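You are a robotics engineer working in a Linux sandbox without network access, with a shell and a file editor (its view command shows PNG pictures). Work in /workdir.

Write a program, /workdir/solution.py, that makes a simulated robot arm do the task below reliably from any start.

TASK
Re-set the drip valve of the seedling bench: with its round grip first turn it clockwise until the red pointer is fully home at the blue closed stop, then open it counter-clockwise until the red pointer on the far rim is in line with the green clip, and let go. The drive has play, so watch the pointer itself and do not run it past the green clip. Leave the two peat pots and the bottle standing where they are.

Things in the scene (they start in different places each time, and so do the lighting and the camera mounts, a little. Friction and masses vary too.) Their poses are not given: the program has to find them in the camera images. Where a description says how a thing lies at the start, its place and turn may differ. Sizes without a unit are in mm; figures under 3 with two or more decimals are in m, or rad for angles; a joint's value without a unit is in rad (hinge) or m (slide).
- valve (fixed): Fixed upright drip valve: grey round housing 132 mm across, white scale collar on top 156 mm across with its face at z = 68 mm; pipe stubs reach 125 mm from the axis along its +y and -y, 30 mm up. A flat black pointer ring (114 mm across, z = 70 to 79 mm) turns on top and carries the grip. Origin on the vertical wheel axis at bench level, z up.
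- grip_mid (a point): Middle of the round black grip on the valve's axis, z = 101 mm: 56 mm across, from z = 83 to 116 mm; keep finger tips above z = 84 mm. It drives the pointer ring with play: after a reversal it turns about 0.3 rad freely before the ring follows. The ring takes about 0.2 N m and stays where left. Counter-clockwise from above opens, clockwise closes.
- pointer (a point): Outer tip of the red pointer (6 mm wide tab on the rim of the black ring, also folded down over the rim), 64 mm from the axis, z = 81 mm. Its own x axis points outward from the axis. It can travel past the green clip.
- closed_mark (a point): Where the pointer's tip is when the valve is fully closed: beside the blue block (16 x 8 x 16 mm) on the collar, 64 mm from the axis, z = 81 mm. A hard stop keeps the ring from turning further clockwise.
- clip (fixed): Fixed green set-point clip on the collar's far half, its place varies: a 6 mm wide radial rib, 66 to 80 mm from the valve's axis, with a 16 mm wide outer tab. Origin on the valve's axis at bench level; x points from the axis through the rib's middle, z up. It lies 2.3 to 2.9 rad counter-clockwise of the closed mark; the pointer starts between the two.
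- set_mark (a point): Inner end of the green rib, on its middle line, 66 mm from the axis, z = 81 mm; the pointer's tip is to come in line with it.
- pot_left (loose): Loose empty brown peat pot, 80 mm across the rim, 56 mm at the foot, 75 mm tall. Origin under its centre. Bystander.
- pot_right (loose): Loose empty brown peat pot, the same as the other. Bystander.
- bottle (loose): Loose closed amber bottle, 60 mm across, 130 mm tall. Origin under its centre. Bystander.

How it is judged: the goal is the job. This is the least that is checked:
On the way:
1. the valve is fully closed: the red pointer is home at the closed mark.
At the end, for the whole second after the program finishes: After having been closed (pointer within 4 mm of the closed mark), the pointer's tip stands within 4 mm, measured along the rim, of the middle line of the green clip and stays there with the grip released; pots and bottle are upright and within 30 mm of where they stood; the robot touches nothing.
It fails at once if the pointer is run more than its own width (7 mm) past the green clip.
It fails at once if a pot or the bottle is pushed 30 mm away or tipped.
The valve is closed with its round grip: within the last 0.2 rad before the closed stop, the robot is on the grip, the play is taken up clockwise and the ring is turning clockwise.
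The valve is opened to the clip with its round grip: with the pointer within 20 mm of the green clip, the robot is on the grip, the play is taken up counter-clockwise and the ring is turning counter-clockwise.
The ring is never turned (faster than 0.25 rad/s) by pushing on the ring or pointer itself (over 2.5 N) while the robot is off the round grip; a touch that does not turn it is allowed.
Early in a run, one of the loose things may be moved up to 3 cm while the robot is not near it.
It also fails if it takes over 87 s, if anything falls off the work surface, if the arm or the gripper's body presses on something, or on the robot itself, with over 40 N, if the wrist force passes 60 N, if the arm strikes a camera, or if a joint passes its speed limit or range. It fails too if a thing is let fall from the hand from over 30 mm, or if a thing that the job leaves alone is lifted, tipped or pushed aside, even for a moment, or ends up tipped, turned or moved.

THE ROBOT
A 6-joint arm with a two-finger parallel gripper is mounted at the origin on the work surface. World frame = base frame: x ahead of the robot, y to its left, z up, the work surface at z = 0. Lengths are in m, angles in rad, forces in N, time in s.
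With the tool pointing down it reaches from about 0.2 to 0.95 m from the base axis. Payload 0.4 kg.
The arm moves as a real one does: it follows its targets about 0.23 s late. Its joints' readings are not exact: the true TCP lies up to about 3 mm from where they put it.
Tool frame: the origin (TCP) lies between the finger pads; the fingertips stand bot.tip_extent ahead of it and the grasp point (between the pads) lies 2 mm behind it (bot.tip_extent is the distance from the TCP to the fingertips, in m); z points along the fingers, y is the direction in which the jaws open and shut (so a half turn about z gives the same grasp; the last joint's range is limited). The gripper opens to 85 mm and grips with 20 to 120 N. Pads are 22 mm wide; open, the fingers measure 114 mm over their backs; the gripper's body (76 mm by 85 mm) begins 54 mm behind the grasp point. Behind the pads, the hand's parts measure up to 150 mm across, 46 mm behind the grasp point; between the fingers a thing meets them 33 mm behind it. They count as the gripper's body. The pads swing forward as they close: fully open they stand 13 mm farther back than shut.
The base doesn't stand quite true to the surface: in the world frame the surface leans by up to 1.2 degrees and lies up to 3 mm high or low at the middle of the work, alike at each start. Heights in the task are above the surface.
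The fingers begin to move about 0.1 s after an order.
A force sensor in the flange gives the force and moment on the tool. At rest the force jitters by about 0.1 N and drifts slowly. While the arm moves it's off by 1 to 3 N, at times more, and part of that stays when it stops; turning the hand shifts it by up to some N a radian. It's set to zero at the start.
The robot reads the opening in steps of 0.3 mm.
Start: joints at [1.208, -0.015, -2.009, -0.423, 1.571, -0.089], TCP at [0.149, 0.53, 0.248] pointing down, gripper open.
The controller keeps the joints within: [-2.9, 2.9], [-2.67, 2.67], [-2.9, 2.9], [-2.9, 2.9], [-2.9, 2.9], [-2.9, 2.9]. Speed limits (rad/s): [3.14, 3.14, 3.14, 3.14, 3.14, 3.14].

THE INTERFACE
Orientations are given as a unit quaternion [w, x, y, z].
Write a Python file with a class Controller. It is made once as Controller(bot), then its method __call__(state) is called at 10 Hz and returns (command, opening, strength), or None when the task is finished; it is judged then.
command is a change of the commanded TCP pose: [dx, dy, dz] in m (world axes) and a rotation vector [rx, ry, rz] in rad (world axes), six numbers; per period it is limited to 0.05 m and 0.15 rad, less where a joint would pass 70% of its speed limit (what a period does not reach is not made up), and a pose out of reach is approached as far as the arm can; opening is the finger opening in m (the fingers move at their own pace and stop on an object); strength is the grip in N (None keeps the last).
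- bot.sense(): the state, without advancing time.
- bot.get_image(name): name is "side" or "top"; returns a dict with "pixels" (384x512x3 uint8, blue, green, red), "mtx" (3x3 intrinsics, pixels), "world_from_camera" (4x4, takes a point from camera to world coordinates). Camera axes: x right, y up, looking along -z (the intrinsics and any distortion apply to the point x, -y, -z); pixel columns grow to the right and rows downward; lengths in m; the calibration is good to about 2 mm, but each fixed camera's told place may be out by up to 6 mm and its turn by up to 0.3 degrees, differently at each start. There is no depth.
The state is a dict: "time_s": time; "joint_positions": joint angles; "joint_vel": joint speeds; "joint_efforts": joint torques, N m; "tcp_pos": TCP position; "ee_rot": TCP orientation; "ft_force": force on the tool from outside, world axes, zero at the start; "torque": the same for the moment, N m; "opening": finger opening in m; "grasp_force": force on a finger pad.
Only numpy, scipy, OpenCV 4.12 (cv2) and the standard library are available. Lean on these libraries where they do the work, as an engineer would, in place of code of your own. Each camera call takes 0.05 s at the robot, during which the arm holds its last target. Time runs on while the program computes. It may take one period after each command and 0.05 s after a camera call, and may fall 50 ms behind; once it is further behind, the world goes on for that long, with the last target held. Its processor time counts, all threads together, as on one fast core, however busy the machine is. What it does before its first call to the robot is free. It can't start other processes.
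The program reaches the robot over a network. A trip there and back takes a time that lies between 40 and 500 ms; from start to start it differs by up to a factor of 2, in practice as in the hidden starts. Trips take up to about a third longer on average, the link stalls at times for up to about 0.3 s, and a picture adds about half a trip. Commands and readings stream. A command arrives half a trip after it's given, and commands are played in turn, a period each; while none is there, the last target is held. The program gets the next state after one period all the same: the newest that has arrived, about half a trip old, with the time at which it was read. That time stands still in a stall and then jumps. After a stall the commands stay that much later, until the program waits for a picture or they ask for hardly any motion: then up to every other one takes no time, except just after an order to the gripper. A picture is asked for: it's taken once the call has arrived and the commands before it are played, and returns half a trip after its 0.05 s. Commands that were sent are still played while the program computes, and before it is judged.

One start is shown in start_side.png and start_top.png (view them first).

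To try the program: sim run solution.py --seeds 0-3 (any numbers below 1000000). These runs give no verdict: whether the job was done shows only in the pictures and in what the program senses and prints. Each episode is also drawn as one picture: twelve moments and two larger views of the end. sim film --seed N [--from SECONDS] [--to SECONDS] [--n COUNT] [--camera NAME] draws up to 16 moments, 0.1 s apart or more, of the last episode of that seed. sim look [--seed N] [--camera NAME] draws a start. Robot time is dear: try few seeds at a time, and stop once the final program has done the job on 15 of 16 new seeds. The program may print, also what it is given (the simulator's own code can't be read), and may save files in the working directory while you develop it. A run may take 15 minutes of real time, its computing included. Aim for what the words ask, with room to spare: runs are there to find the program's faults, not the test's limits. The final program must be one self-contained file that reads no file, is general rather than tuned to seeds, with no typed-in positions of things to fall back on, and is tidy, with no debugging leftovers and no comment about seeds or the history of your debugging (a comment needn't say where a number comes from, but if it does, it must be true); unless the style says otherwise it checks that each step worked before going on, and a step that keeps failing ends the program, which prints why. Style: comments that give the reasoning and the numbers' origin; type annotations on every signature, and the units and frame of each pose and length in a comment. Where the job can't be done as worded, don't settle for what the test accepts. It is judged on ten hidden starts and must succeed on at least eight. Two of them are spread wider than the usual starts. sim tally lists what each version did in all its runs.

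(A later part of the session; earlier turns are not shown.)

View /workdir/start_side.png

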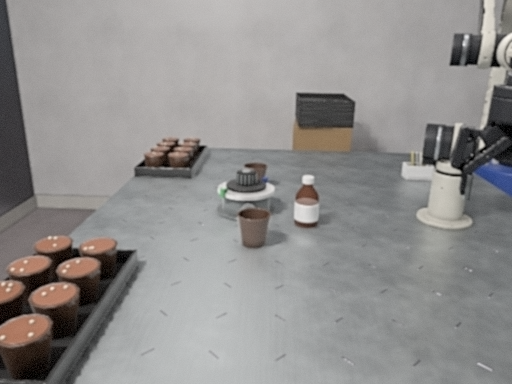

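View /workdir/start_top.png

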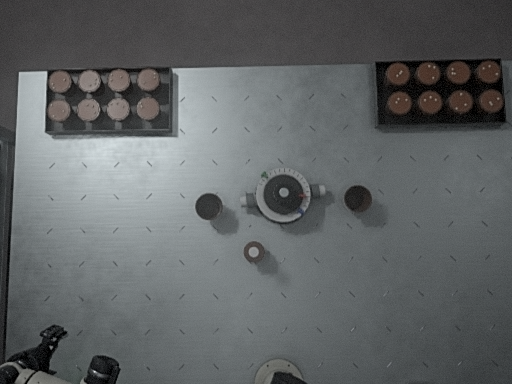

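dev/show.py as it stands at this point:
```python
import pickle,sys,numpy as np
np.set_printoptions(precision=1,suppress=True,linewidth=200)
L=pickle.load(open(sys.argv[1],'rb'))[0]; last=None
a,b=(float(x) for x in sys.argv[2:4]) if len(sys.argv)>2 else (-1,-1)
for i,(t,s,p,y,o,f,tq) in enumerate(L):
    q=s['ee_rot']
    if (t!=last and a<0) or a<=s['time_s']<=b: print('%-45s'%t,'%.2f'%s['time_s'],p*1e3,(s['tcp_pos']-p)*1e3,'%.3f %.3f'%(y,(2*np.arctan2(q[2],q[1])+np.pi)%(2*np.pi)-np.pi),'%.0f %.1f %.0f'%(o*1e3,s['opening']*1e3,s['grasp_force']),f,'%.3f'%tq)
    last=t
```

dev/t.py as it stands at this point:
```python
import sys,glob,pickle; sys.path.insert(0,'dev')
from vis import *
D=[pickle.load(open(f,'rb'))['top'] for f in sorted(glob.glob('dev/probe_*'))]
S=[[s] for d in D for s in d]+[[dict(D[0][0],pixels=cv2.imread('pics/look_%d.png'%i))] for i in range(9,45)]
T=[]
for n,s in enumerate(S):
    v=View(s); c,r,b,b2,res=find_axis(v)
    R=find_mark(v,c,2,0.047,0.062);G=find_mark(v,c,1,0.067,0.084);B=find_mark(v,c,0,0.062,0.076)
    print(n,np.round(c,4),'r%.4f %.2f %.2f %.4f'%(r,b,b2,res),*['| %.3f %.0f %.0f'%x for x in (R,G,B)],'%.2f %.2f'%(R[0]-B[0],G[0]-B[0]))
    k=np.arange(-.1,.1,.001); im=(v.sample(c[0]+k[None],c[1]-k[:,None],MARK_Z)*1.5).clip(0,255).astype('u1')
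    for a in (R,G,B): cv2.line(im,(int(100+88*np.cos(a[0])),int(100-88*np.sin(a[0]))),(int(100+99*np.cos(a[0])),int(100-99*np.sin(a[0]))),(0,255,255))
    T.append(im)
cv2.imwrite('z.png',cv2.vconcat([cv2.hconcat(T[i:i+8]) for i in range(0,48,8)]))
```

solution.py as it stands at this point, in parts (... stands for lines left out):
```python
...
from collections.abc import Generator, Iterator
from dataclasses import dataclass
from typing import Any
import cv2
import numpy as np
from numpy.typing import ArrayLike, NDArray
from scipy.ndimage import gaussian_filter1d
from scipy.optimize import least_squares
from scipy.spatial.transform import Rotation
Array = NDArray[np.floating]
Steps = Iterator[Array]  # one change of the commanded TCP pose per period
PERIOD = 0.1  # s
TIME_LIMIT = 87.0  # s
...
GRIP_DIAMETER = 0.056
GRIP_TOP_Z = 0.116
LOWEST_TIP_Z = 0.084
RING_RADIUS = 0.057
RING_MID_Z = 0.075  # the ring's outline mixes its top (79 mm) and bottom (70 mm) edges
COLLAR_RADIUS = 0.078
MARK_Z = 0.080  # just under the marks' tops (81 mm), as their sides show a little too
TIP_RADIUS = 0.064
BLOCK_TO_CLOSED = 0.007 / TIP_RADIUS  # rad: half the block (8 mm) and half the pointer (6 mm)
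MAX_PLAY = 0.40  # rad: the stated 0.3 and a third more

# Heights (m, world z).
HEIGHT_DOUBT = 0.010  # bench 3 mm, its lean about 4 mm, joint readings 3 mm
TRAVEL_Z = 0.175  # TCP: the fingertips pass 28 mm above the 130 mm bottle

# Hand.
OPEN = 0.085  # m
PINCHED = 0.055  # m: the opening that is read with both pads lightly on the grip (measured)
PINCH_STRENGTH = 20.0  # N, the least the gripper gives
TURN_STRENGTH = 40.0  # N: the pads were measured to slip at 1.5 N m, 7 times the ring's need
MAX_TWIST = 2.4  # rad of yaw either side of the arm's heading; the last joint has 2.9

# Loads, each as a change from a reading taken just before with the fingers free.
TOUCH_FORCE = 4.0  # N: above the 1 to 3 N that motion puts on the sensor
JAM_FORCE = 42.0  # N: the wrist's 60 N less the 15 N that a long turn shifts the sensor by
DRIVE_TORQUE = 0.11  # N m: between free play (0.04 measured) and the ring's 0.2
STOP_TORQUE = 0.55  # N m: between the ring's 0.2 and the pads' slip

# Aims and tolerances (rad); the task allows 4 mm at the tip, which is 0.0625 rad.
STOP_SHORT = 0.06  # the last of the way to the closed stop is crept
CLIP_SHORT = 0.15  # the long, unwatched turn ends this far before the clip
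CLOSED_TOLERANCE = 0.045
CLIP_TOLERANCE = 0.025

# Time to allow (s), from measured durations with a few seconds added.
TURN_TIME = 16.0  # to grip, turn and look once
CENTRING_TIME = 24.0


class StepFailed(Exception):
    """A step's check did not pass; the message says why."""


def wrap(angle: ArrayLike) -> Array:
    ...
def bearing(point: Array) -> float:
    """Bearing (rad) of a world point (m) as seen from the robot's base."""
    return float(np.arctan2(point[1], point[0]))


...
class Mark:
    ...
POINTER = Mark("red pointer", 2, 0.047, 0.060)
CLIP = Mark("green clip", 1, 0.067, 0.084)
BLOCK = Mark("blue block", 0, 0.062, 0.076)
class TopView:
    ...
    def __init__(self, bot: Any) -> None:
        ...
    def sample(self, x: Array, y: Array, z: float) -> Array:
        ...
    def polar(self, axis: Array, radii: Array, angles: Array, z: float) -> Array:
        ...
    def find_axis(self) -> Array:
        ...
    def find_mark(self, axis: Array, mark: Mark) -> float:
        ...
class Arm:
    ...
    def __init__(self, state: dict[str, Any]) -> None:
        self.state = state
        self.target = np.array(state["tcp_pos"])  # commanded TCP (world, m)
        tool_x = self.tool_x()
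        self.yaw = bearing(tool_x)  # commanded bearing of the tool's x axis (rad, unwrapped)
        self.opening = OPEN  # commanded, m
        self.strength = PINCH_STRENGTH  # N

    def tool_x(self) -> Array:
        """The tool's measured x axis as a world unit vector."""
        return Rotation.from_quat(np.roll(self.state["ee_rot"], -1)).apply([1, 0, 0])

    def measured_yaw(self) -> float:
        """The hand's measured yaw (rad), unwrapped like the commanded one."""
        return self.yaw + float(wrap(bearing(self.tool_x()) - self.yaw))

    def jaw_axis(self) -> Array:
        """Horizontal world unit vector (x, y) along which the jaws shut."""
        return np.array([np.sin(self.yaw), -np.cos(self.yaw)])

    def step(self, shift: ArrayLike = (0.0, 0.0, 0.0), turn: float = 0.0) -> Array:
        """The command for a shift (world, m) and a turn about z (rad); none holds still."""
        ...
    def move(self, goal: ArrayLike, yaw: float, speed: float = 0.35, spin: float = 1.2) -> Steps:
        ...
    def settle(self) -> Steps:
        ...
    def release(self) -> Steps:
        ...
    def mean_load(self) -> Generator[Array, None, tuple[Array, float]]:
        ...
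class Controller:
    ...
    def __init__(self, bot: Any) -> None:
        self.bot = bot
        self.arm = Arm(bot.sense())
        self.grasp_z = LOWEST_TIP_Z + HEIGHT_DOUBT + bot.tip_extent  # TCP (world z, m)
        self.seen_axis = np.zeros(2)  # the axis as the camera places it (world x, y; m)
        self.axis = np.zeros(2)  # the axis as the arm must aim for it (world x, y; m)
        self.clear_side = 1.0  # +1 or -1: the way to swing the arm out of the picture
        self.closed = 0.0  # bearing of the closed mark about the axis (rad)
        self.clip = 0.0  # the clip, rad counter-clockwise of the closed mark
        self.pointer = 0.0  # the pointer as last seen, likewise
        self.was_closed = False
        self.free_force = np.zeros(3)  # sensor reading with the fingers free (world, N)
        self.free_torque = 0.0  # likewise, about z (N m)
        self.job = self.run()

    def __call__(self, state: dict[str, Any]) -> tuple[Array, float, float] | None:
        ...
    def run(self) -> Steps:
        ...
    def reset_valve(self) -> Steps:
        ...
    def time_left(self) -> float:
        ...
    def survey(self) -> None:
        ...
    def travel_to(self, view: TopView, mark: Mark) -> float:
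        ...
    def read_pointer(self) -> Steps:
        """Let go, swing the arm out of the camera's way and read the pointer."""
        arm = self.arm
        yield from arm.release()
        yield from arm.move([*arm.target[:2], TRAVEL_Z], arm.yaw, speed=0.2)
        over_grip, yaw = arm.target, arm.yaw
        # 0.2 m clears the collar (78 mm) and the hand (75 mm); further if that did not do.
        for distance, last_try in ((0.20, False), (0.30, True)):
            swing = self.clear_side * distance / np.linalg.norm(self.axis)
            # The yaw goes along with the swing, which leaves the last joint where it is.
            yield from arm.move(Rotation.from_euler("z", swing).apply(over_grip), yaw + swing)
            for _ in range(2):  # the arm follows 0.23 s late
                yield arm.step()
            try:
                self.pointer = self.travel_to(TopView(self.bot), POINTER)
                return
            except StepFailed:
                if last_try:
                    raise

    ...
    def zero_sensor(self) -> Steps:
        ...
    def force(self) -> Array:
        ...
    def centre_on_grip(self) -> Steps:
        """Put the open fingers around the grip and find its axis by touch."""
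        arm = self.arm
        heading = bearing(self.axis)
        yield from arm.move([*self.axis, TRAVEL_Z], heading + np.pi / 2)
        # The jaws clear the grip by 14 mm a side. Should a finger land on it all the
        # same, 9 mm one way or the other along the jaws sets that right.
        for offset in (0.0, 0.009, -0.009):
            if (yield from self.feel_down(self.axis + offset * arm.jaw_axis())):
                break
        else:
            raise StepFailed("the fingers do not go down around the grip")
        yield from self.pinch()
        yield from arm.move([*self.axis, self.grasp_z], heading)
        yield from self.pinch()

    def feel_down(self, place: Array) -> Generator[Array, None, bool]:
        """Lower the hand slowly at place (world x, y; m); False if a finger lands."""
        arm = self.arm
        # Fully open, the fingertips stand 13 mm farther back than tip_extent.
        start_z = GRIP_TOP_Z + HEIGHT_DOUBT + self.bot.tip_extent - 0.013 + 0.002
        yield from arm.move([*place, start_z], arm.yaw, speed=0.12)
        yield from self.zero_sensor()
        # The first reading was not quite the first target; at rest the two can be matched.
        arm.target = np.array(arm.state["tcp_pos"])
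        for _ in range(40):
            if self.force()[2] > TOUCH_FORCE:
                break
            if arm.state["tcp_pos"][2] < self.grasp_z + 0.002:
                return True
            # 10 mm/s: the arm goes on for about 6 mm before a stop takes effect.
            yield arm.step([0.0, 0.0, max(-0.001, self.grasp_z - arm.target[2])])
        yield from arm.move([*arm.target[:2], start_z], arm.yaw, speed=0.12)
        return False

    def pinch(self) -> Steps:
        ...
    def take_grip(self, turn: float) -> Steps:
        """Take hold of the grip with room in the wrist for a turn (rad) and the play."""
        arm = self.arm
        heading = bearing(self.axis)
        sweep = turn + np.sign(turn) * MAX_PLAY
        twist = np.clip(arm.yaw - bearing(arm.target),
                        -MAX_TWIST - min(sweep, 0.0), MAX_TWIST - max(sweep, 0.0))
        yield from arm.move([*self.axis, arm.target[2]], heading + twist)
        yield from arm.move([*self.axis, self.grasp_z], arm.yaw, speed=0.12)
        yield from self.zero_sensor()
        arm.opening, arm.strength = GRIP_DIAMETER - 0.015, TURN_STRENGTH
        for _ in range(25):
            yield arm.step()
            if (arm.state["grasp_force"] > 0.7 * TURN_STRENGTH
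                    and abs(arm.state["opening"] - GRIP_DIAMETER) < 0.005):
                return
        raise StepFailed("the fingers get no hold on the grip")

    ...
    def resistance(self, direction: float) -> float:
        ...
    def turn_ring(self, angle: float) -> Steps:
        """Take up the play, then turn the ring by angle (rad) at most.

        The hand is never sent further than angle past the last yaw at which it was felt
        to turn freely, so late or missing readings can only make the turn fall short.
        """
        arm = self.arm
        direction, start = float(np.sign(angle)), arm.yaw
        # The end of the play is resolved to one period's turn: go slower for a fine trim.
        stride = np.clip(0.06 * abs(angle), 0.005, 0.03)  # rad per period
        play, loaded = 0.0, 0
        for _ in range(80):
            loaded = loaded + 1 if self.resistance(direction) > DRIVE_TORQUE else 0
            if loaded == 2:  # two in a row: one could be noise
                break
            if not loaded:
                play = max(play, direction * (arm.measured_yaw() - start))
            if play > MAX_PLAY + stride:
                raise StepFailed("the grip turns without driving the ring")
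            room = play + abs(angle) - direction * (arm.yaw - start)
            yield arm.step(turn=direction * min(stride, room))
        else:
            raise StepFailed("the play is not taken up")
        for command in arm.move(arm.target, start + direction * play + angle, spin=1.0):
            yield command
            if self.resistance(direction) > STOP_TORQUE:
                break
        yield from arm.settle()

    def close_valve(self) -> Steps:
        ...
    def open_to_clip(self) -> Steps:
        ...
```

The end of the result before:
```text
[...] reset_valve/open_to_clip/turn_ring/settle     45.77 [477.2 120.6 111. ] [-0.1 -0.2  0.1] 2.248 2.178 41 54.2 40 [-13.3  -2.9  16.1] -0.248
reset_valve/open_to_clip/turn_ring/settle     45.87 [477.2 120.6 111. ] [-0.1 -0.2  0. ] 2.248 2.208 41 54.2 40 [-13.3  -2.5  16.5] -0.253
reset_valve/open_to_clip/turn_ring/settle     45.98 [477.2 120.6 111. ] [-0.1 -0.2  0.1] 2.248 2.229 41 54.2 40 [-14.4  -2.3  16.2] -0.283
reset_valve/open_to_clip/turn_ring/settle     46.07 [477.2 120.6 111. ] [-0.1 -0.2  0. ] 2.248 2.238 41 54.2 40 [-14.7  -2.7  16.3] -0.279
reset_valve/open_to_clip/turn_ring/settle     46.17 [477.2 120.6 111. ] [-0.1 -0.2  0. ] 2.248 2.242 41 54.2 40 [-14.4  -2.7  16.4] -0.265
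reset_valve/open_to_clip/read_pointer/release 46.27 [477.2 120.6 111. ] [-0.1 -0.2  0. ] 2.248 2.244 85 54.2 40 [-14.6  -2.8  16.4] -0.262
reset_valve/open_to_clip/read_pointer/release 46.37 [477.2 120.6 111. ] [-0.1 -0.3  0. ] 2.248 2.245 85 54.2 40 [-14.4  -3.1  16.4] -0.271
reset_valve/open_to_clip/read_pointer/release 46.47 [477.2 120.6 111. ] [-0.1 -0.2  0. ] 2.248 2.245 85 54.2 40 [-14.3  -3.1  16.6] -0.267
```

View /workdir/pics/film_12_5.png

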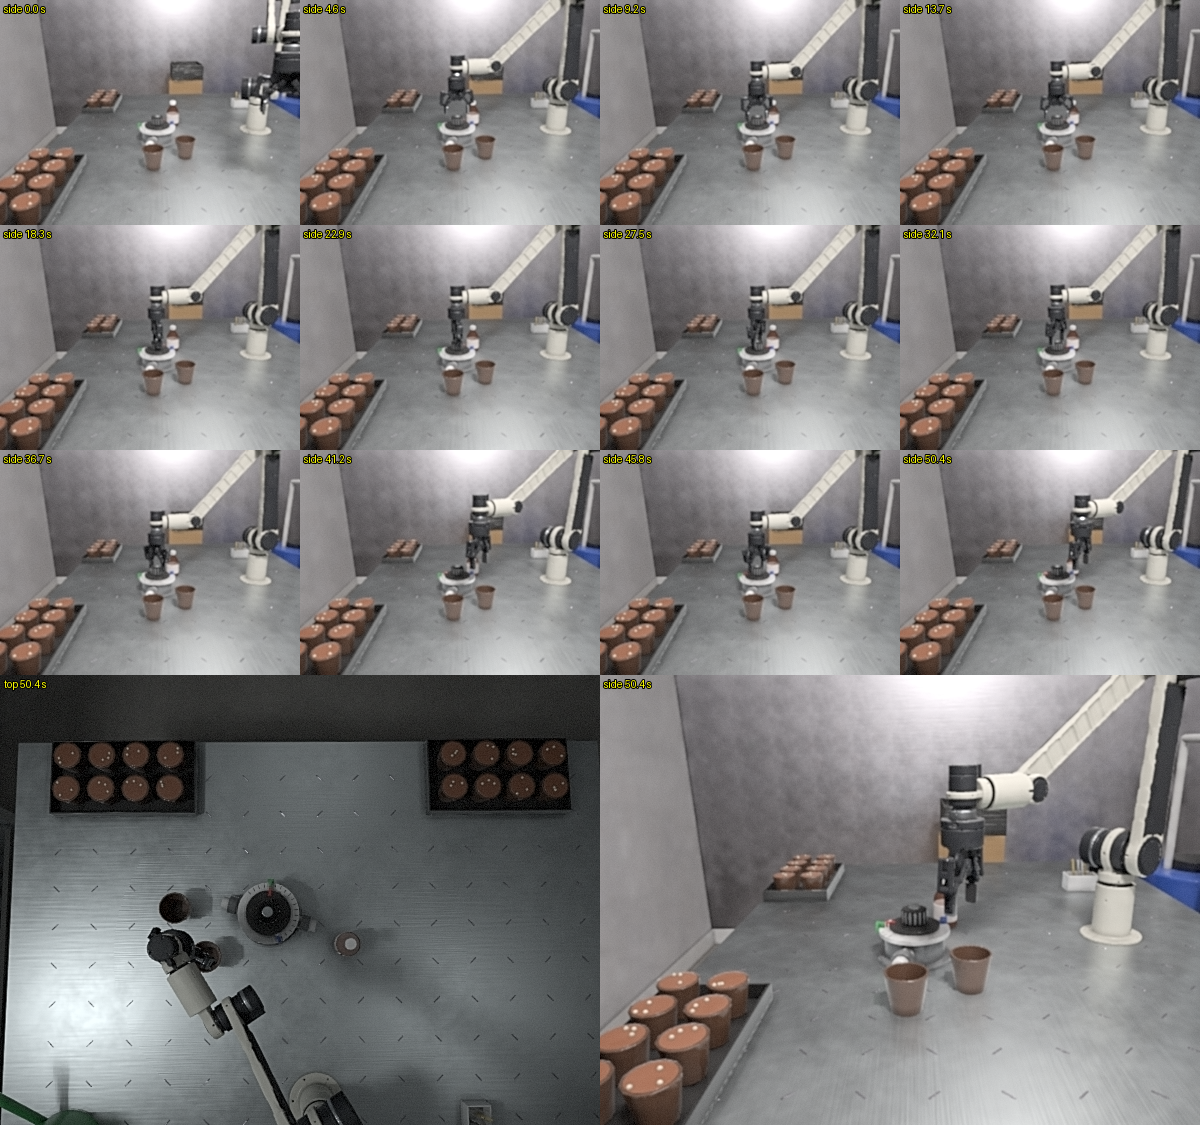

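```bash
cd /workdir; python3 - <<'E'
s=open('solution.py').read()
def rep(a,b):
    global s
    assert s.count(a)==1,a
    s=s.replace(a,b)
rep('''MAX_PLAY = 0.40  # rad: the stated 0.3 and a third more
''','''MAX_PLAY = 0.38  # rad: the stated 0.3 and a quarter more
REGRIP_PLAY = 0.02  # rad: the most play that letting go and gripping again is taken to open
''')
rep('''so late or missing readings can only make the turn fall short.
''','''so late or missing readings can only make the turn fall short.
        Nor is more play believed than there can be, in case a side load masks the torque.
''')
rep('''        play, loaded = 0.0, 0
''','''        most_play = REGRIP_PLAY if direction == self.driven else MAX_PLAY
        play, loaded = 0.0, 0
''')
rep('''            if loaded == 2:  # two in a row: one could be noise
                break
            if not loaded:
                play = max(play, direction * (arm.measured_yaw() - start))
            if play > MAX_PLAY + stride:
                raise StepFailed("the grip turns without driving the ring")
''','''            if not loaded:
                play = np.clip(direction * (arm.measured_yaw() - start), play, most_play)
            if loaded == 2 or play == most_play:  # two in a row, as one could be noise
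                break
''')
rep('''            raise StepFailed("the play is not taken up")
''','''            raise StepFailed("the play is not taken up")
        self.driven = direction
''')
rep('''        self.was_closed = False
''','''        self.was_closed = False
        self.driven = 0.0  # +1 or -1: the way the play was last taken up; 0 if not known
''')
rep('''        heading = bearing(self.axis)
        yield from arm.move([*self.axis, TRAVEL_Z]''','''        self.driven = 0.0  # an off-centre pinch may turn the grip
        heading = bearing(self.axis)
        yield from arm.move([*self.axis, TRAVEL_Z]''')
open('solution.py','w').write(s)
E
rm dev/run_*
# fault A: axis aimed 17 mm off along the jaws (a finger lands on the grip); torque detection of the play disabled
cat solution.py dev/wrap.txt > trial.py; cat >> trial.py <<'E'
    def survey(s):
        super().survey(); s.axis=s.axis+[0.013,0.004]
DRIVE_TORQUE=0.5
E
sim run trial.py --seeds 0
# fault B: a failed grip after closing, then a first trim that goes 0.05 rad too far
cat solution.py dev/wrap.txt > trial.py; cat >> trial.py <<'E'
    n=0
    def turn_ring(s,a):
        s.n+=1
        if s.n==3: a+=0.05
        yield from super().turn_ring(a)
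E
sim run trial.py --seeds 6
cat solution.py dev/wrap.txt > trial.py; cat >> trial.py <<'E'
    n=0
    def turn_ring(s,a):
        s.n+=1
        if s.n==2: raise StepFailed('injected')
        yield from super().turn_ring(a)
E
sim run trial.py --seeds 7;  python3 dev/ends.py dev/run_*; python3 dev/show.py dev/run_610* | head -16
```

```text
seed 0: ran (56.0 s)
  peaks (forces smoothed over 0.04 s; joint_speed as a share of its limit): {'wrist_N': 22.57, 'joint_speed': 0.38}
  printed:
    t 0.0 ptr 0.678 clip 2.966 axis [ 0.611 -0.018] [13.  4.]
    Closed: pointer +0.1 mm from home.
    t 32.7 ptr 0.002 clip 2.966 axis [ 0.611 -0.018] [-5.   1.2]
    t 45.6 ptr 2.900 clip 2.966 axis [ 0.611 -0.018] [-5.   1.2]
    Done: pointer +1.1 mm from the clip's middle line.
    t 53.8 ptr 2.983 clip 2.966 axis [ 0.611 -0.018] [-5.   1.2]
seed 0 drawn, picture: /workdir/pics/film_13_0.png
1 run
seed 6: ran (72.41 s)
  peaks (forces smoothed over 0.04 s; joint_speed as a share of its limit): {'wrist_N': 20.47, 'joint_speed': 0.36}
  printed:
    t 0.0 ptr 1.002 clip 2.744 axis [ 0.478 -0.04 ] [0. 0.]
    Closed: pointer -0.3 mm from home.
    t 30.4 ptr -0.004 clip 2.744 axis [ 0.478 -0.04 ] [1.8 4.6]
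    t 42.3 ptr 2.575 clip 2.744 axis [ 0.478 -0.04 ] [1.8 4.6]
    t 49.9 ptr 2.793 clip 2.744 axis [ 0.478 -0.04 ] [1.8 4.6]
    t 59.9 ptr 2.594 clip 2.744 axis [ 0.478 -0.04 ] [1.8 4.6]
    Done: pointer -0.8 mm from the clip's middle line.
    t 70.5 ptr 2.732 clip 2.744 axis [ 0.478 -0.04 ] [1.8 4.6]
seed 6 drawn, picture: /workdir/pics/film_14_6.png
1 run
seed 7: ran (75.28 s)
  peaks (forces smoothed over 0.04 s; joint_speed as a share of its limit): {'wrist_N': 13.27, 'joint_speed': 0.36}
  printed:
    t 0.0 ptr 0.634 clip 3.003 axis [0.561 0.034] [0. 0.]
    Closed: pointer +0.6 mm from home.
    t 30.5 ptr 0.010 clip 3.003 axis [0.561 0.034] [1.5 3.6]
    Trying again: injected.
    t 36.4 ptr 0.009 clip 3.003 axis [0.561 0.034] [1.5 3.6]
    t 71.5 ptr 2.828 clip 3.003 axis [0.561 0.034] [1.4 3.7]
    Stopped: time is up with the pointer +0.175 rad before the clip.
    t 73.4 ptr 2.827 clip 3.003 axis [0.561 0.034] [1.4 3.7]
seed 7 drawn, picture: /workdir/pics/film_15_7.png
1 run
dev/run_478_460.pkl {'feel_down': 1, 'pinch': 10, 'take_grip': 10, 'turn_ring': 22, 'close_valve': 22} maxJ6 2.00 stop Nm 1.06
dev/run_561_534.pkl {'feel_down': 1, 'pinch': 9, 'take_grip': 1, 'turn_ring': 11, 'close_valve': 11} maxJ6 2.40 stop Nm 1.30
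dev/run_610_482.pkl {'feel_down': 3, 'pinch': 19, 'take_grip': 1, 'turn_ring': 22} maxJ6 2.28 stop Nm 1.64
dev/run_478_460.pkl 0.01..0.32 | -0.01..-0.27 | -0.03..-0.25 | -0.02..-0.01 | -0.03..-0.06
dev/run_561_534.pkl 0.01..0.21 | -0.01..-0.21
dev/run_610_482.pkl 0.00..0.17 | -0.01..-0.20 | -0.02..-0.20
reset_valve/centre_on_grip/move               0.00 [149.6 527.5 247.4] [-1.1  1.2  0.2] 1.298 1.297 85 85.5 0 [0. 0. 0.] 0.001
reset_valve/centre_on_grip/feel_down/move     3.92 [623.7 -14.  172.1] [-23.7  24.7   7.3] 1.548 1.534 85 84.9 0 [-1.8  0.6 -0.8] -0.004
reset_valve/centre_on_grip/feel_down/zero_sensor/settle 4.53 [623.7 -14.  132. ] [ 1.8  1.2 35.4] 1.548 1.549 85 84.9 0 [-1.7  0.4  0.9] 0.007
reset_valve/centre_on_grip/feel_down/zero_sensor/mean_load 5.22 [623.7 -14.  132. ] [0.4 0.8 1.2] 1.548 1.548 85 84.9 0 [-2.3  0.   0.2] 0.010
reset_valve/centre_on_grip/feel_down          5.53 [624.  -13.2 131.8] [0. 0. 1.] 1.548 1.548 85 84.9 0 [-0.  -0.1  0. ] 0.000
reset_valve/centre_on_grip/feel_down/move     6.92 [624.  -13.2 125.4] [ 0.5 -0.1 -1.2] 1.548 1.546 85 84.9 4 [-4.2  1.   6.7] -0.006
reset_valve/centre_on_grip/feel_down/zero_sensor/settle 7.32 [632.7 -14.2 132. ] [-7.7  1.1 -8.2] 1.548 1.544 85 84.9 10 [-10.7   1.3  15.4] -0.060
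reset_valve/centre_on_grip/feel_down/zero_sensor/mean_load 7.92 [632.7 -14.2 132. ] [-0.7  0.1  0. ] 1.548 1.548 85 84.9 0 [ 0.4  0.6 -0.2] -0.007
reset_valve/centre_on_grip/feel_down          8.22 [632.6 -14.1 130.9] [0. 0. 1.] 1.548 1.548 85 84.9 0 [-0.1  0.   0.1] -0.005
reset_valve/centre_on_grip/feel_down/move     9.42 [632.6 -14.1 126. ] [ 0.8 -0.3 -0.4] 1.548 1.548 85 84.9 3 [-3.7  0.3  6.3] -0.018
reset_valve/centre_on_grip/feel_down/zero_sensor/settle 9.93 [614.7 -13.8 132. ] [18.4 -0.3 -6.3] 1.548 1.549 85 84.9 1 [ 1.2 -0.4  2.5] -0.001
reset_valve/centre_on_grip/feel_down/zero_sensor/mean_load 10.62 [614.7 -13.8 132. ] [ 0.3 -0.1 -0.2] 1.548 1.548 85 84.9 0 [0.1 0.1 0.1] 0.024
reset_valve/centre_on_grip/feel_down          10.93 [614.8 -13.9 131. ] [0. 0. 1.] 1.548 1.548 85 84.9 0 [-0.1  0.1 -0.1] -0.005
reset_valve/centre_on_grip/pinch/zero_sensor/settle 13.32 [614.8 -13.9 111. ] [-0.   0.   1.3] 1.548 1.548 85 84.9 0 [-0.5 -0.7  0. ] 0.014
reset_valve/centre_on_grip/pinch/zero_sensor/mean_load 13.42 [614.8 -13.9 111. ] [-0.   0.   0.7] 1.548 1.548 85 84.9 0 [-0.8 -0.1  0.2] 0.009
reset_valve/centre_on_grip/pinch              13.72 [614.8 -13.9 111. ] [ 0.  -0.   0.1] 1.548 1.548 84 84.9 0 [ 0.  -0.1 -0.1] 0.002
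```

```bash
cd /workdir; python3 - <<'E'
s=open('solution.py').read()
def rep(a,b):
    global s
    assert s.count(a)==1,a
    s=s.replace(a,b)
rep('''TURN_TIME = 16.0  # to grip, turn and look once
''','''TRIM_TIME = 11.0  # to grip, make a short turn and look
''')
s=s.replace('TURN_TIME','TRIM_TIME')
rep('''STOP_TORQUE = 0.55  # N m: between the ring's 0.2 and the pads' slip''','''STOP_TORQUE = 0.65  # N m: between the ring's drag (up to 0.3 measured) and the pads' slip''')
rep('''        over_grip, yaw = arm.target, arm.yaw
''','''        over_grip = [*self.axis, TRAVEL_Z]
        yaw = bearing(self.axis) + arm.twist()
''')
rep('np.clip(arm.yaw - bearing(arm.target),\n                        -MAX','np.clip(arm.twist(), -MAX')
rep('''    def jaw_axis(self)''','''    def twist(self) -> float:
        """The commanded yaw (rad) from the arm's heading: the last joint's share of it."""
        return self.yaw - bearing(self.target)

    def jaw_axis(self)''')
rep('''        tool_x = self.tool_x()
        self.yaw = bearing(tool_x)  # commanded bearing of the tool's x axis (rad, unwrapped)''','''        self.yaw = bearing(self.tool_x())  # commanded bearing of tool x (rad, unwrapped)''')
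rep('''"""Bearing (rad) of a world point (m) as seen from the robot's base."""''','''"""Bearing (rad) of a world vector, or of a world point (m) from the robot's base."""''')
rep('''        # Fully open, the fingertips stand 13 mm farther back than tip_extent.
''','''        # Fully open, the fingertips stand 13 mm farther back; they start 2 mm clear.
''')
rep('''        # The first reading was not quite the first target; at rest the two can be matched.
''','''        # The target was started from a reading some 1 mm off it; at rest they can be matched.
''')
open('solution.py','w').write(s)
E
sim run solution.py --seeds 100-107
```

```text
seed 100: ran (51.88 s)
  peaks (forces smoothed over 0.04 s; joint_speed as a share of its limit): {'wrist_N': 15.72, 'joint_speed': 0.36}
  printed:
    Closed: pointer -0.2 mm from home.
    Done: pointer -0.5 mm from the clip's middle line.
seed 101: ran (53.4 s)
  peaks (forces smoothed over 0.04 s; joint_speed as a share of its limit): {'wrist_N': 23.82, 'joint_speed': 0.36}
  printed:
    Closed: pointer +0.3 mm from home.
    Done: pointer -0.6 mm from the clip's middle line.
seed 102: ran (50.23 s)
  peaks (forces smoothed over 0.04 s; joint_speed as a share of its limit): {'wrist_N': 13.26, 'joint_speed': 0.36}
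  printed:
    Closed: pointer +0.2 mm from home.
    Done: pointer +0.1 mm from the clip's middle line.
seed 103: ran (54.48 s)
  peaks (forces smoothed over 0.04 s; joint_speed as a share of its limit): {'wrist_N': 13.67, 'joint_speed': 0.49}
  printed:
    Closed: pointer -0.7 mm from home.
    Done: pointer -0.6 mm from the clip's middle line.
seed 104: ran (51.33 s)
  peaks (forces smoothed over 0.04 s; joint_speed as a share of its limit): {'wrist_N': 17.95, 'joint_speed': 0.36}
  printed:
    Closed: pointer +0.4 mm from home.
    Done: pointer -0.5 mm from the clip's middle line.
seed 105: ran (50.88 s)
  peaks (forces smoothed over 0.04 s; joint_speed as a share of its limit): {'wrist_N': 25.63, 'joint_speed': 0.36}
  printed:
    Closed: pointer +0.8 mm from home.
    Done: pointer -0.1 mm from the clip's middle line.
seed 106: ran (55.59 s)
  peaks (forces smoothed over 0.04 s; joint_speed as a share of its limit): {'wrist_N': 26.08, 'joint_speed': 0.45}
  printed:
    Closed: pointer +0.8 mm from home.
    Done: pointer -0.3 mm from the clip's middle line.
seed 107: ran (54.06 s)
  peaks (forces smoothed over 0.04 s; joint_speed as a share of its limit): {'wrist_N': 26.93, 'joint_speed': 0.36}
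  printed:
    Closed: pointer +0.2 mm from home.
    Done: pointer -0.6 mm from the clip's middle line.
seed 100 drawn, picture: /workdir/pics/film_23_100.png
seed 101 drawn, picture: /workdir/pics/film_23_101.png
seed 102 drawn, picture: /workdir/pics/film_23_102.png
seed 103 drawn, picture: /workdir/pics/film_23_103.png
seed 104 drawn, picture: /workdir/pics/film_23_104.png
seed 105 drawn, picture: /workdir/pics/film_23_105.png
seed 106 drawn, picture: /workdir/pics/film_23_106.png
seed 107 drawn, picture: /workdir/pics/film_23_107.png
8 run
```

```bash
cd /workdir; sim run solution.py --seeds 108-115 | grep -v "printed\|drawn"; sim tally; python3 - <<'E'
import cv2,glob,sys,pickle,numpy as np
import solution as S
d=pickle.load(open(sorted(glob.glob('dev/probe_*'))[0],'rb'))['top'][0]
T=[]
for s in range(100,116):
    im=cv2.imread(glob.glob('pics/film_*_%d.png'%s)[0])[675:,:600]
    c=im[110:360,150:480]; c=(c*(230/np.percentile(c,99.5))).clip(0,255).astype('u1')
    c=cv2.resize(c,None,fx=1.5,fy=1.5,interpolation=cv2.INTER_CUBIC); cv2.putText(c,str(s),(5,20),0,.7,(0,255,255),2); T.append(c)
cv2.imwrite('z.png',cv2.vconcat([cv2.hconcat(T[i:i+4]) for i in range(0,16,4)]))
E
```

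View /workdir/z.png

```text
seed 108: ran (54.98 s)
  peaks (forces smoothed over 0.04 s; joint_speed as a share of its limit): {'wrist_N': 15.72, 'joint_speed': 0.36}
    Closed: pointer +0.4 mm from home.
    Done: pointer -0.3 mm from the clip's middle line.
seed 109: ran (51.81 s)
  peaks (forces smoothed over 0.04 s; joint_speed as a share of its limit): {'wrist_N': 19.1, 'joint_speed': 0.36}
    Closed: pointer +0.4 mm from home.
    Done: pointer -0.2 mm from the clip's middle line.
seed 110: ran (48.38 s)
  peaks (forces smoothed over 0.04 s; joint_speed as a share of its limit): {'wrist_N': 14.88, 'joint_speed': 0.36}
    Closed: pointer +0.8 mm from home.
    Done: pointer -0.1 mm from the clip's middle line.
seed 111: ran (52.73 s)
  peaks (forces smoothed over 0.04 s; joint_speed as a share of its limit): {'wrist_N': 26.97, 'joint_speed': 0.36}
    Closed: pointer +0.3 mm from home.
    Done: pointer +0.1 mm from the clip's middle line.
seed 112: ran (52.97 s)
  peaks (forces smoothed over 0.04 s; joint_speed as a share of its limit): {'wrist_N': 18.55, 'joint_speed': 0.36}
    Closed: pointer +0.5 mm from home.
    Done: pointer -0.9 mm from the clip's middle line.
seed 113: ran (49.45 s)
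  peaks (forces smoothed over 0.04 s; joint_speed as a share of its limit): {'wrist_N': 20.86, 'joint_speed': 0.36}
    Closed: pointer +0.3 mm from home.
    Done: pointer -0.2 mm from the clip's middle line.
seed 114: ran (50.51 s)
  peaks (forces smoothed over 0.04 s; joint_speed as a share of its limit): {'wrist_N': 14.21, 'joint_speed': 0.36}
    Closed: pointer +1.1 mm from home.
    Done: pointer -0.5 mm from the clip's middle line.
seed 115: ran (53.57 s)
  peaks (forces smoothed over 0.04 s; joint_speed as a share of its limit): {'wrist_N': 22.78, 'joint_speed': 0.36}
    Closed: pointer +0.7 mm from home.
    Done: pointer -0.5 mm from the clip's middle line.
8 run
version 1, probe.py: 4 runs, on seeds 0-3; peak wrist force 0 N, highest fall 0 mm, largest shift of a thing to be left alone 0 mm
version 2, exp.py: 1 runs, on seeds 0; peak wrist force 42 N, highest fall 0 mm, largest shift of a thing to be left alone 0 mm
version 3, trial.py: 3 runs, on seeds 0-2; peak wrist force 35 N, highest fall 0 mm, largest shift of a thing to be left alone 0 mm
version 4, trial.py: 4 runs, on seeds 2-5; peak wrist force 28 N, highest fall 0 mm, largest shift of a thing to be left alone 0 mm
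version 5, trial.py: 1 runs, on seeds 0; peak wrist force 23 N, highest fall 0 mm, largest shift of a thing to be left alone 0 mm
version 6, trial.py: 1 runs, on seeds 6; peak wrist force 20 N, highest fall 0 mm, largest shift of a thing to be left alone 0 mm
version 7, trial.py: 1 runs, on seeds 7; peak wrist force 13 N, highest fall 0 mm, largest shift of a thing to be left alone 0 mm
version 8, solution.py as it stands: 16 runs, on seeds 100-115; peak wrist force 27 N, highest fall 0 mm, largest shift of a thing to be left alone 0 mm
```

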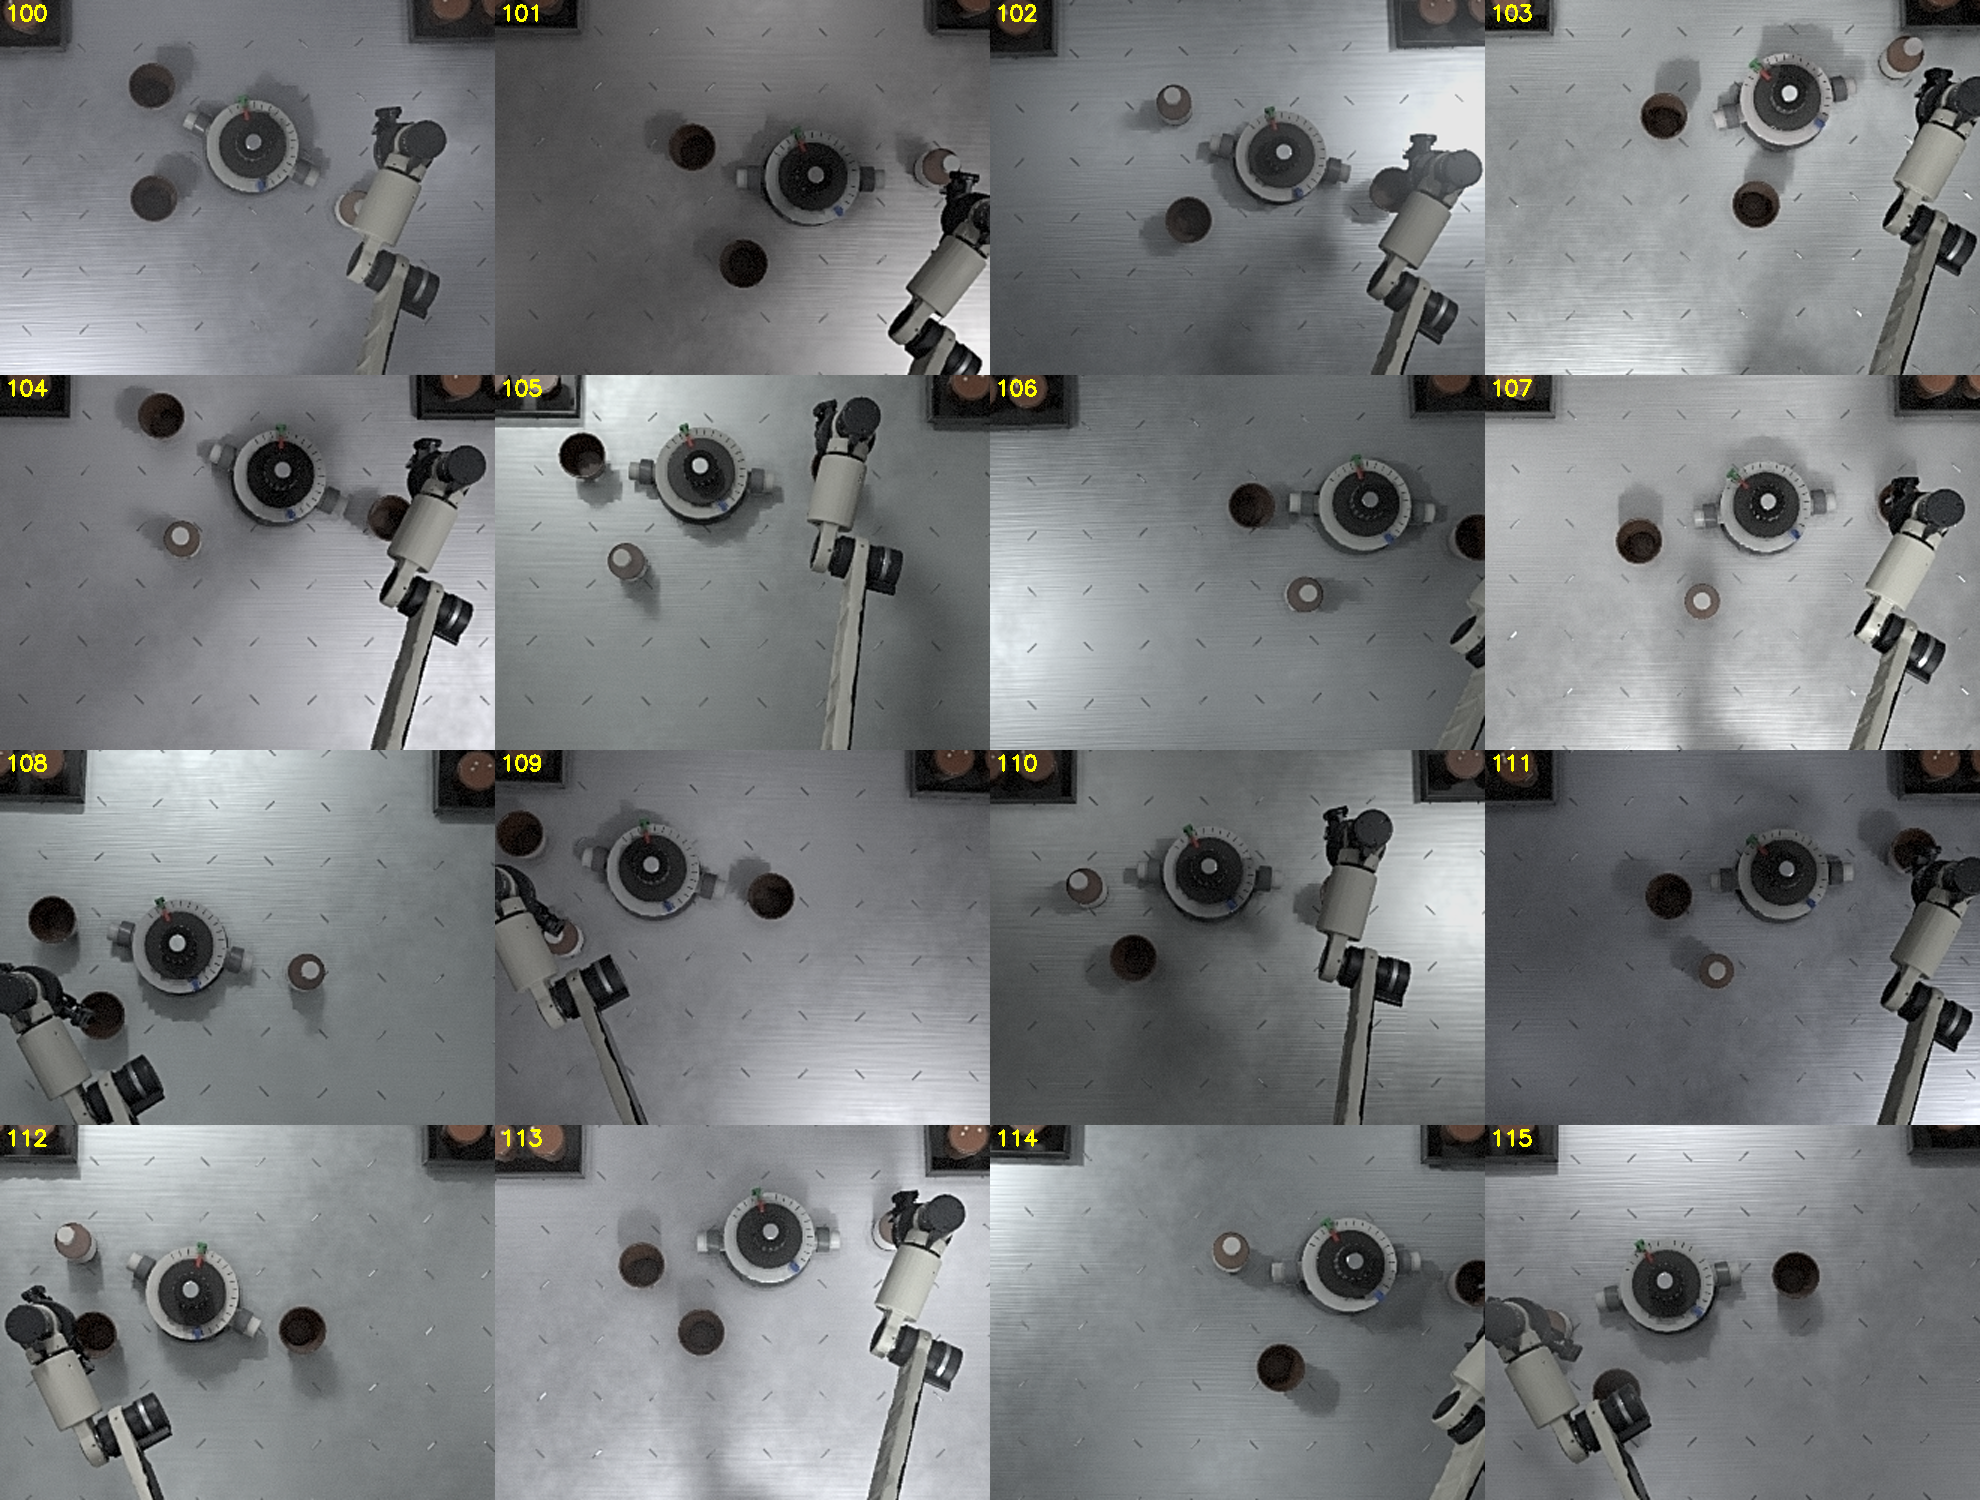

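```bash
cd /workdir; mv exp.py probe.py trial.py z.png dev/; rm -rf __pycache__; awk 'length>100' solution.py; sed -n '26,72p;235,300p' solution.py; grep -n -i "seed\|pickle\|open(" solution.py; ls
```

```text
Steps = Iterator[Array]  # one change of the commanded TCP pose per period

PERIOD = 0.1  # s
TIME_LIMIT = 87.0  # s

# The valve, from the task's description (m; heights above the bench).
GRIP_DIAMETER = 0.056
GRIP_TOP_Z = 0.116
LOWEST_TIP_Z = 0.084
RING_RADIUS = 0.057
RING_MID_Z = 0.075  # the ring's outline mixes its top (79 mm) and bottom (70 mm) edges
COLLAR_RADIUS = 0.078
MARK_Z = 0.080  # just under the marks' tops (81 mm), as their sides show a little too
TIP_RADIUS = 0.064
BLOCK_TO_CLOSED = 0.007 / TIP_RADIUS  # rad: half the block (8 mm) and half the pointer (6 mm)
MAX_PLAY = 0.38  # rad: the stated 0.3 and a quarter more
REGRIP_PLAY = 0.02  # rad: the most play that letting go and gripping again is taken to open

# Heights (m, world z).
HEIGHT_DOUBT = 0.010  # bench 3 mm, its lean about 4 mm, joint readings 3 mm
TRAVEL_Z = 0.175  # TCP: the fingertips pass 28 mm above the 130 mm bottle

# Hand.
OPEN = 0.085  # m
PINCHED = 0.055  # m: the opening that is read with both pads lightly on the grip (measured)
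PINCH_STRENGTH = 20.0  # N, the least the gripper gives
TURN_STRENGTH = 40.0  # N: the pads were measured to slip at 1.5 N m, 7 times the ring's need
MAX_TWIST = 2.4  # rad of yaw either side of the arm's heading; the last joint has 2.9

# Loads, each as a change from a reading taken just before with the fingers free.
TOUCH_FORCE = 4.0  # N: above the 1 to 3 N that motion puts on the sensor
JAM_FORCE = 42.0  # N: the wrist's 60 N less the 15 N that a long turn shifts the sensor by
DRIVE_TORQUE = 0.11  # N m: between free play (0.04 measured) and the ring's 0.2
STOP_TORQUE = 0.65  # N m: between the ring's drag (up to 0.3 measured) and the pads' slip

# Aims and tolerances (rad); the task allows 4 mm at the tip, which is 0.0625 rad.
STOP_SHORT = 0.06  # the last of the way to the closed stop is crept
CLIP_SHORT = 0.15  # the long, unwatched turn ends this far before the clip
CLOSED_TOLERANCE = 0.045
CLIP_TOLERANCE = 0.025

# Time to allow (s), from measured durations with a few seconds added.
TRIM_TIME = 11.0  # to grip, make a short turn and look
CENTRING_TIME = 24.0


class StepFailed(Exception):
            if self.state["opening"] > OPEN - 0.005:
                return
            yield self.step()
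        raise StepFailed("the fingers do not open")

    def mean_load(self) -> Generator[Array, None, tuple[Array, float]]:
        """Hold for three readings; return their mean force (world, N) and z torque (N m)."""
        loads = []
        for _ in range(3):
            yield self.step()
            loads.append([*self.state["ft_force"], self.state["torque"][2]])
        mean = np.mean(loads, axis=0)
        return mean[:3], float(mean[3])


# ---------------------------------------------------------------------------- the job


class Controller:
    """Runs the job as one generator that is advanced once per period."""

    def __init__(self, bot: Any) -> None:
        self.bot = bot
        self.arm = Arm(bot.sense())
        self.grasp_z = LOWEST_TIP_Z + HEIGHT_DOUBT + bot.tip_extent  # TCP (world z, m)
        self.seen_axis = np.zeros(2)  # the axis as the camera places it (world x, y; m)
        self.axis = np.zeros(2)  # the axis as the arm must aim for it (world x, y; m)
        self.clear_side = 1.0  # +1 or -1: the way to swing the arm out of the picture
        self.closed = 0.0  # bearing of the closed mark about the axis (rad)
        self.clip = 0.0  # the clip, rad counter-clockwise of the closed mark
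        self.pointer = 0.0  # the pointer as last seen, likewise
        self.was_closed = False
        self.driven = 0.0  # +1 or -1: the way the play was last taken up; 0 if not known
        self.free_force = np.zeros(3)  # sensor reading with the fingers free (world, N)
        self.free_torque = 0.0  # likewise, about z (N m)
        self.job = self.run()

    def __call__(self, state: dict[str, Any]) -> tuple[Array, float, float] | None:
        self.arm.state = state
        command = next(self.job, None)
        return None if command is None else (command, self.arm.opening, self.arm.strength)

    def run(self) -> Steps:
        """The whole job; if it cannot be done, say why and end."""
        try:
            self.survey()
            yield from self.reset_valve()
        except StepFailed as failure:
            print(f"Stopped: {failure}.")

    def reset_valve(self) -> Steps:
        """Centre, close and open; after a failed step back off, look and centre anew."""
        for tries_left in (2, 1, 0):
            try:
                yield from self.centre_on_grip()
                if not self.was_closed:
                    yield from self.close_valve()
                yield from self.open_to_clip()
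                return
            except StepFailed as failure:
                yield from self.read_pointer()
                if not tries_left or self.time_left() < CENTRING_TIME + TRIM_TIME:
                    raise
                print(f"Trying again: {failure}.")

    def time_left(self) -> float:
dev
pics
solution.py
start_side.png
start_top.png
```

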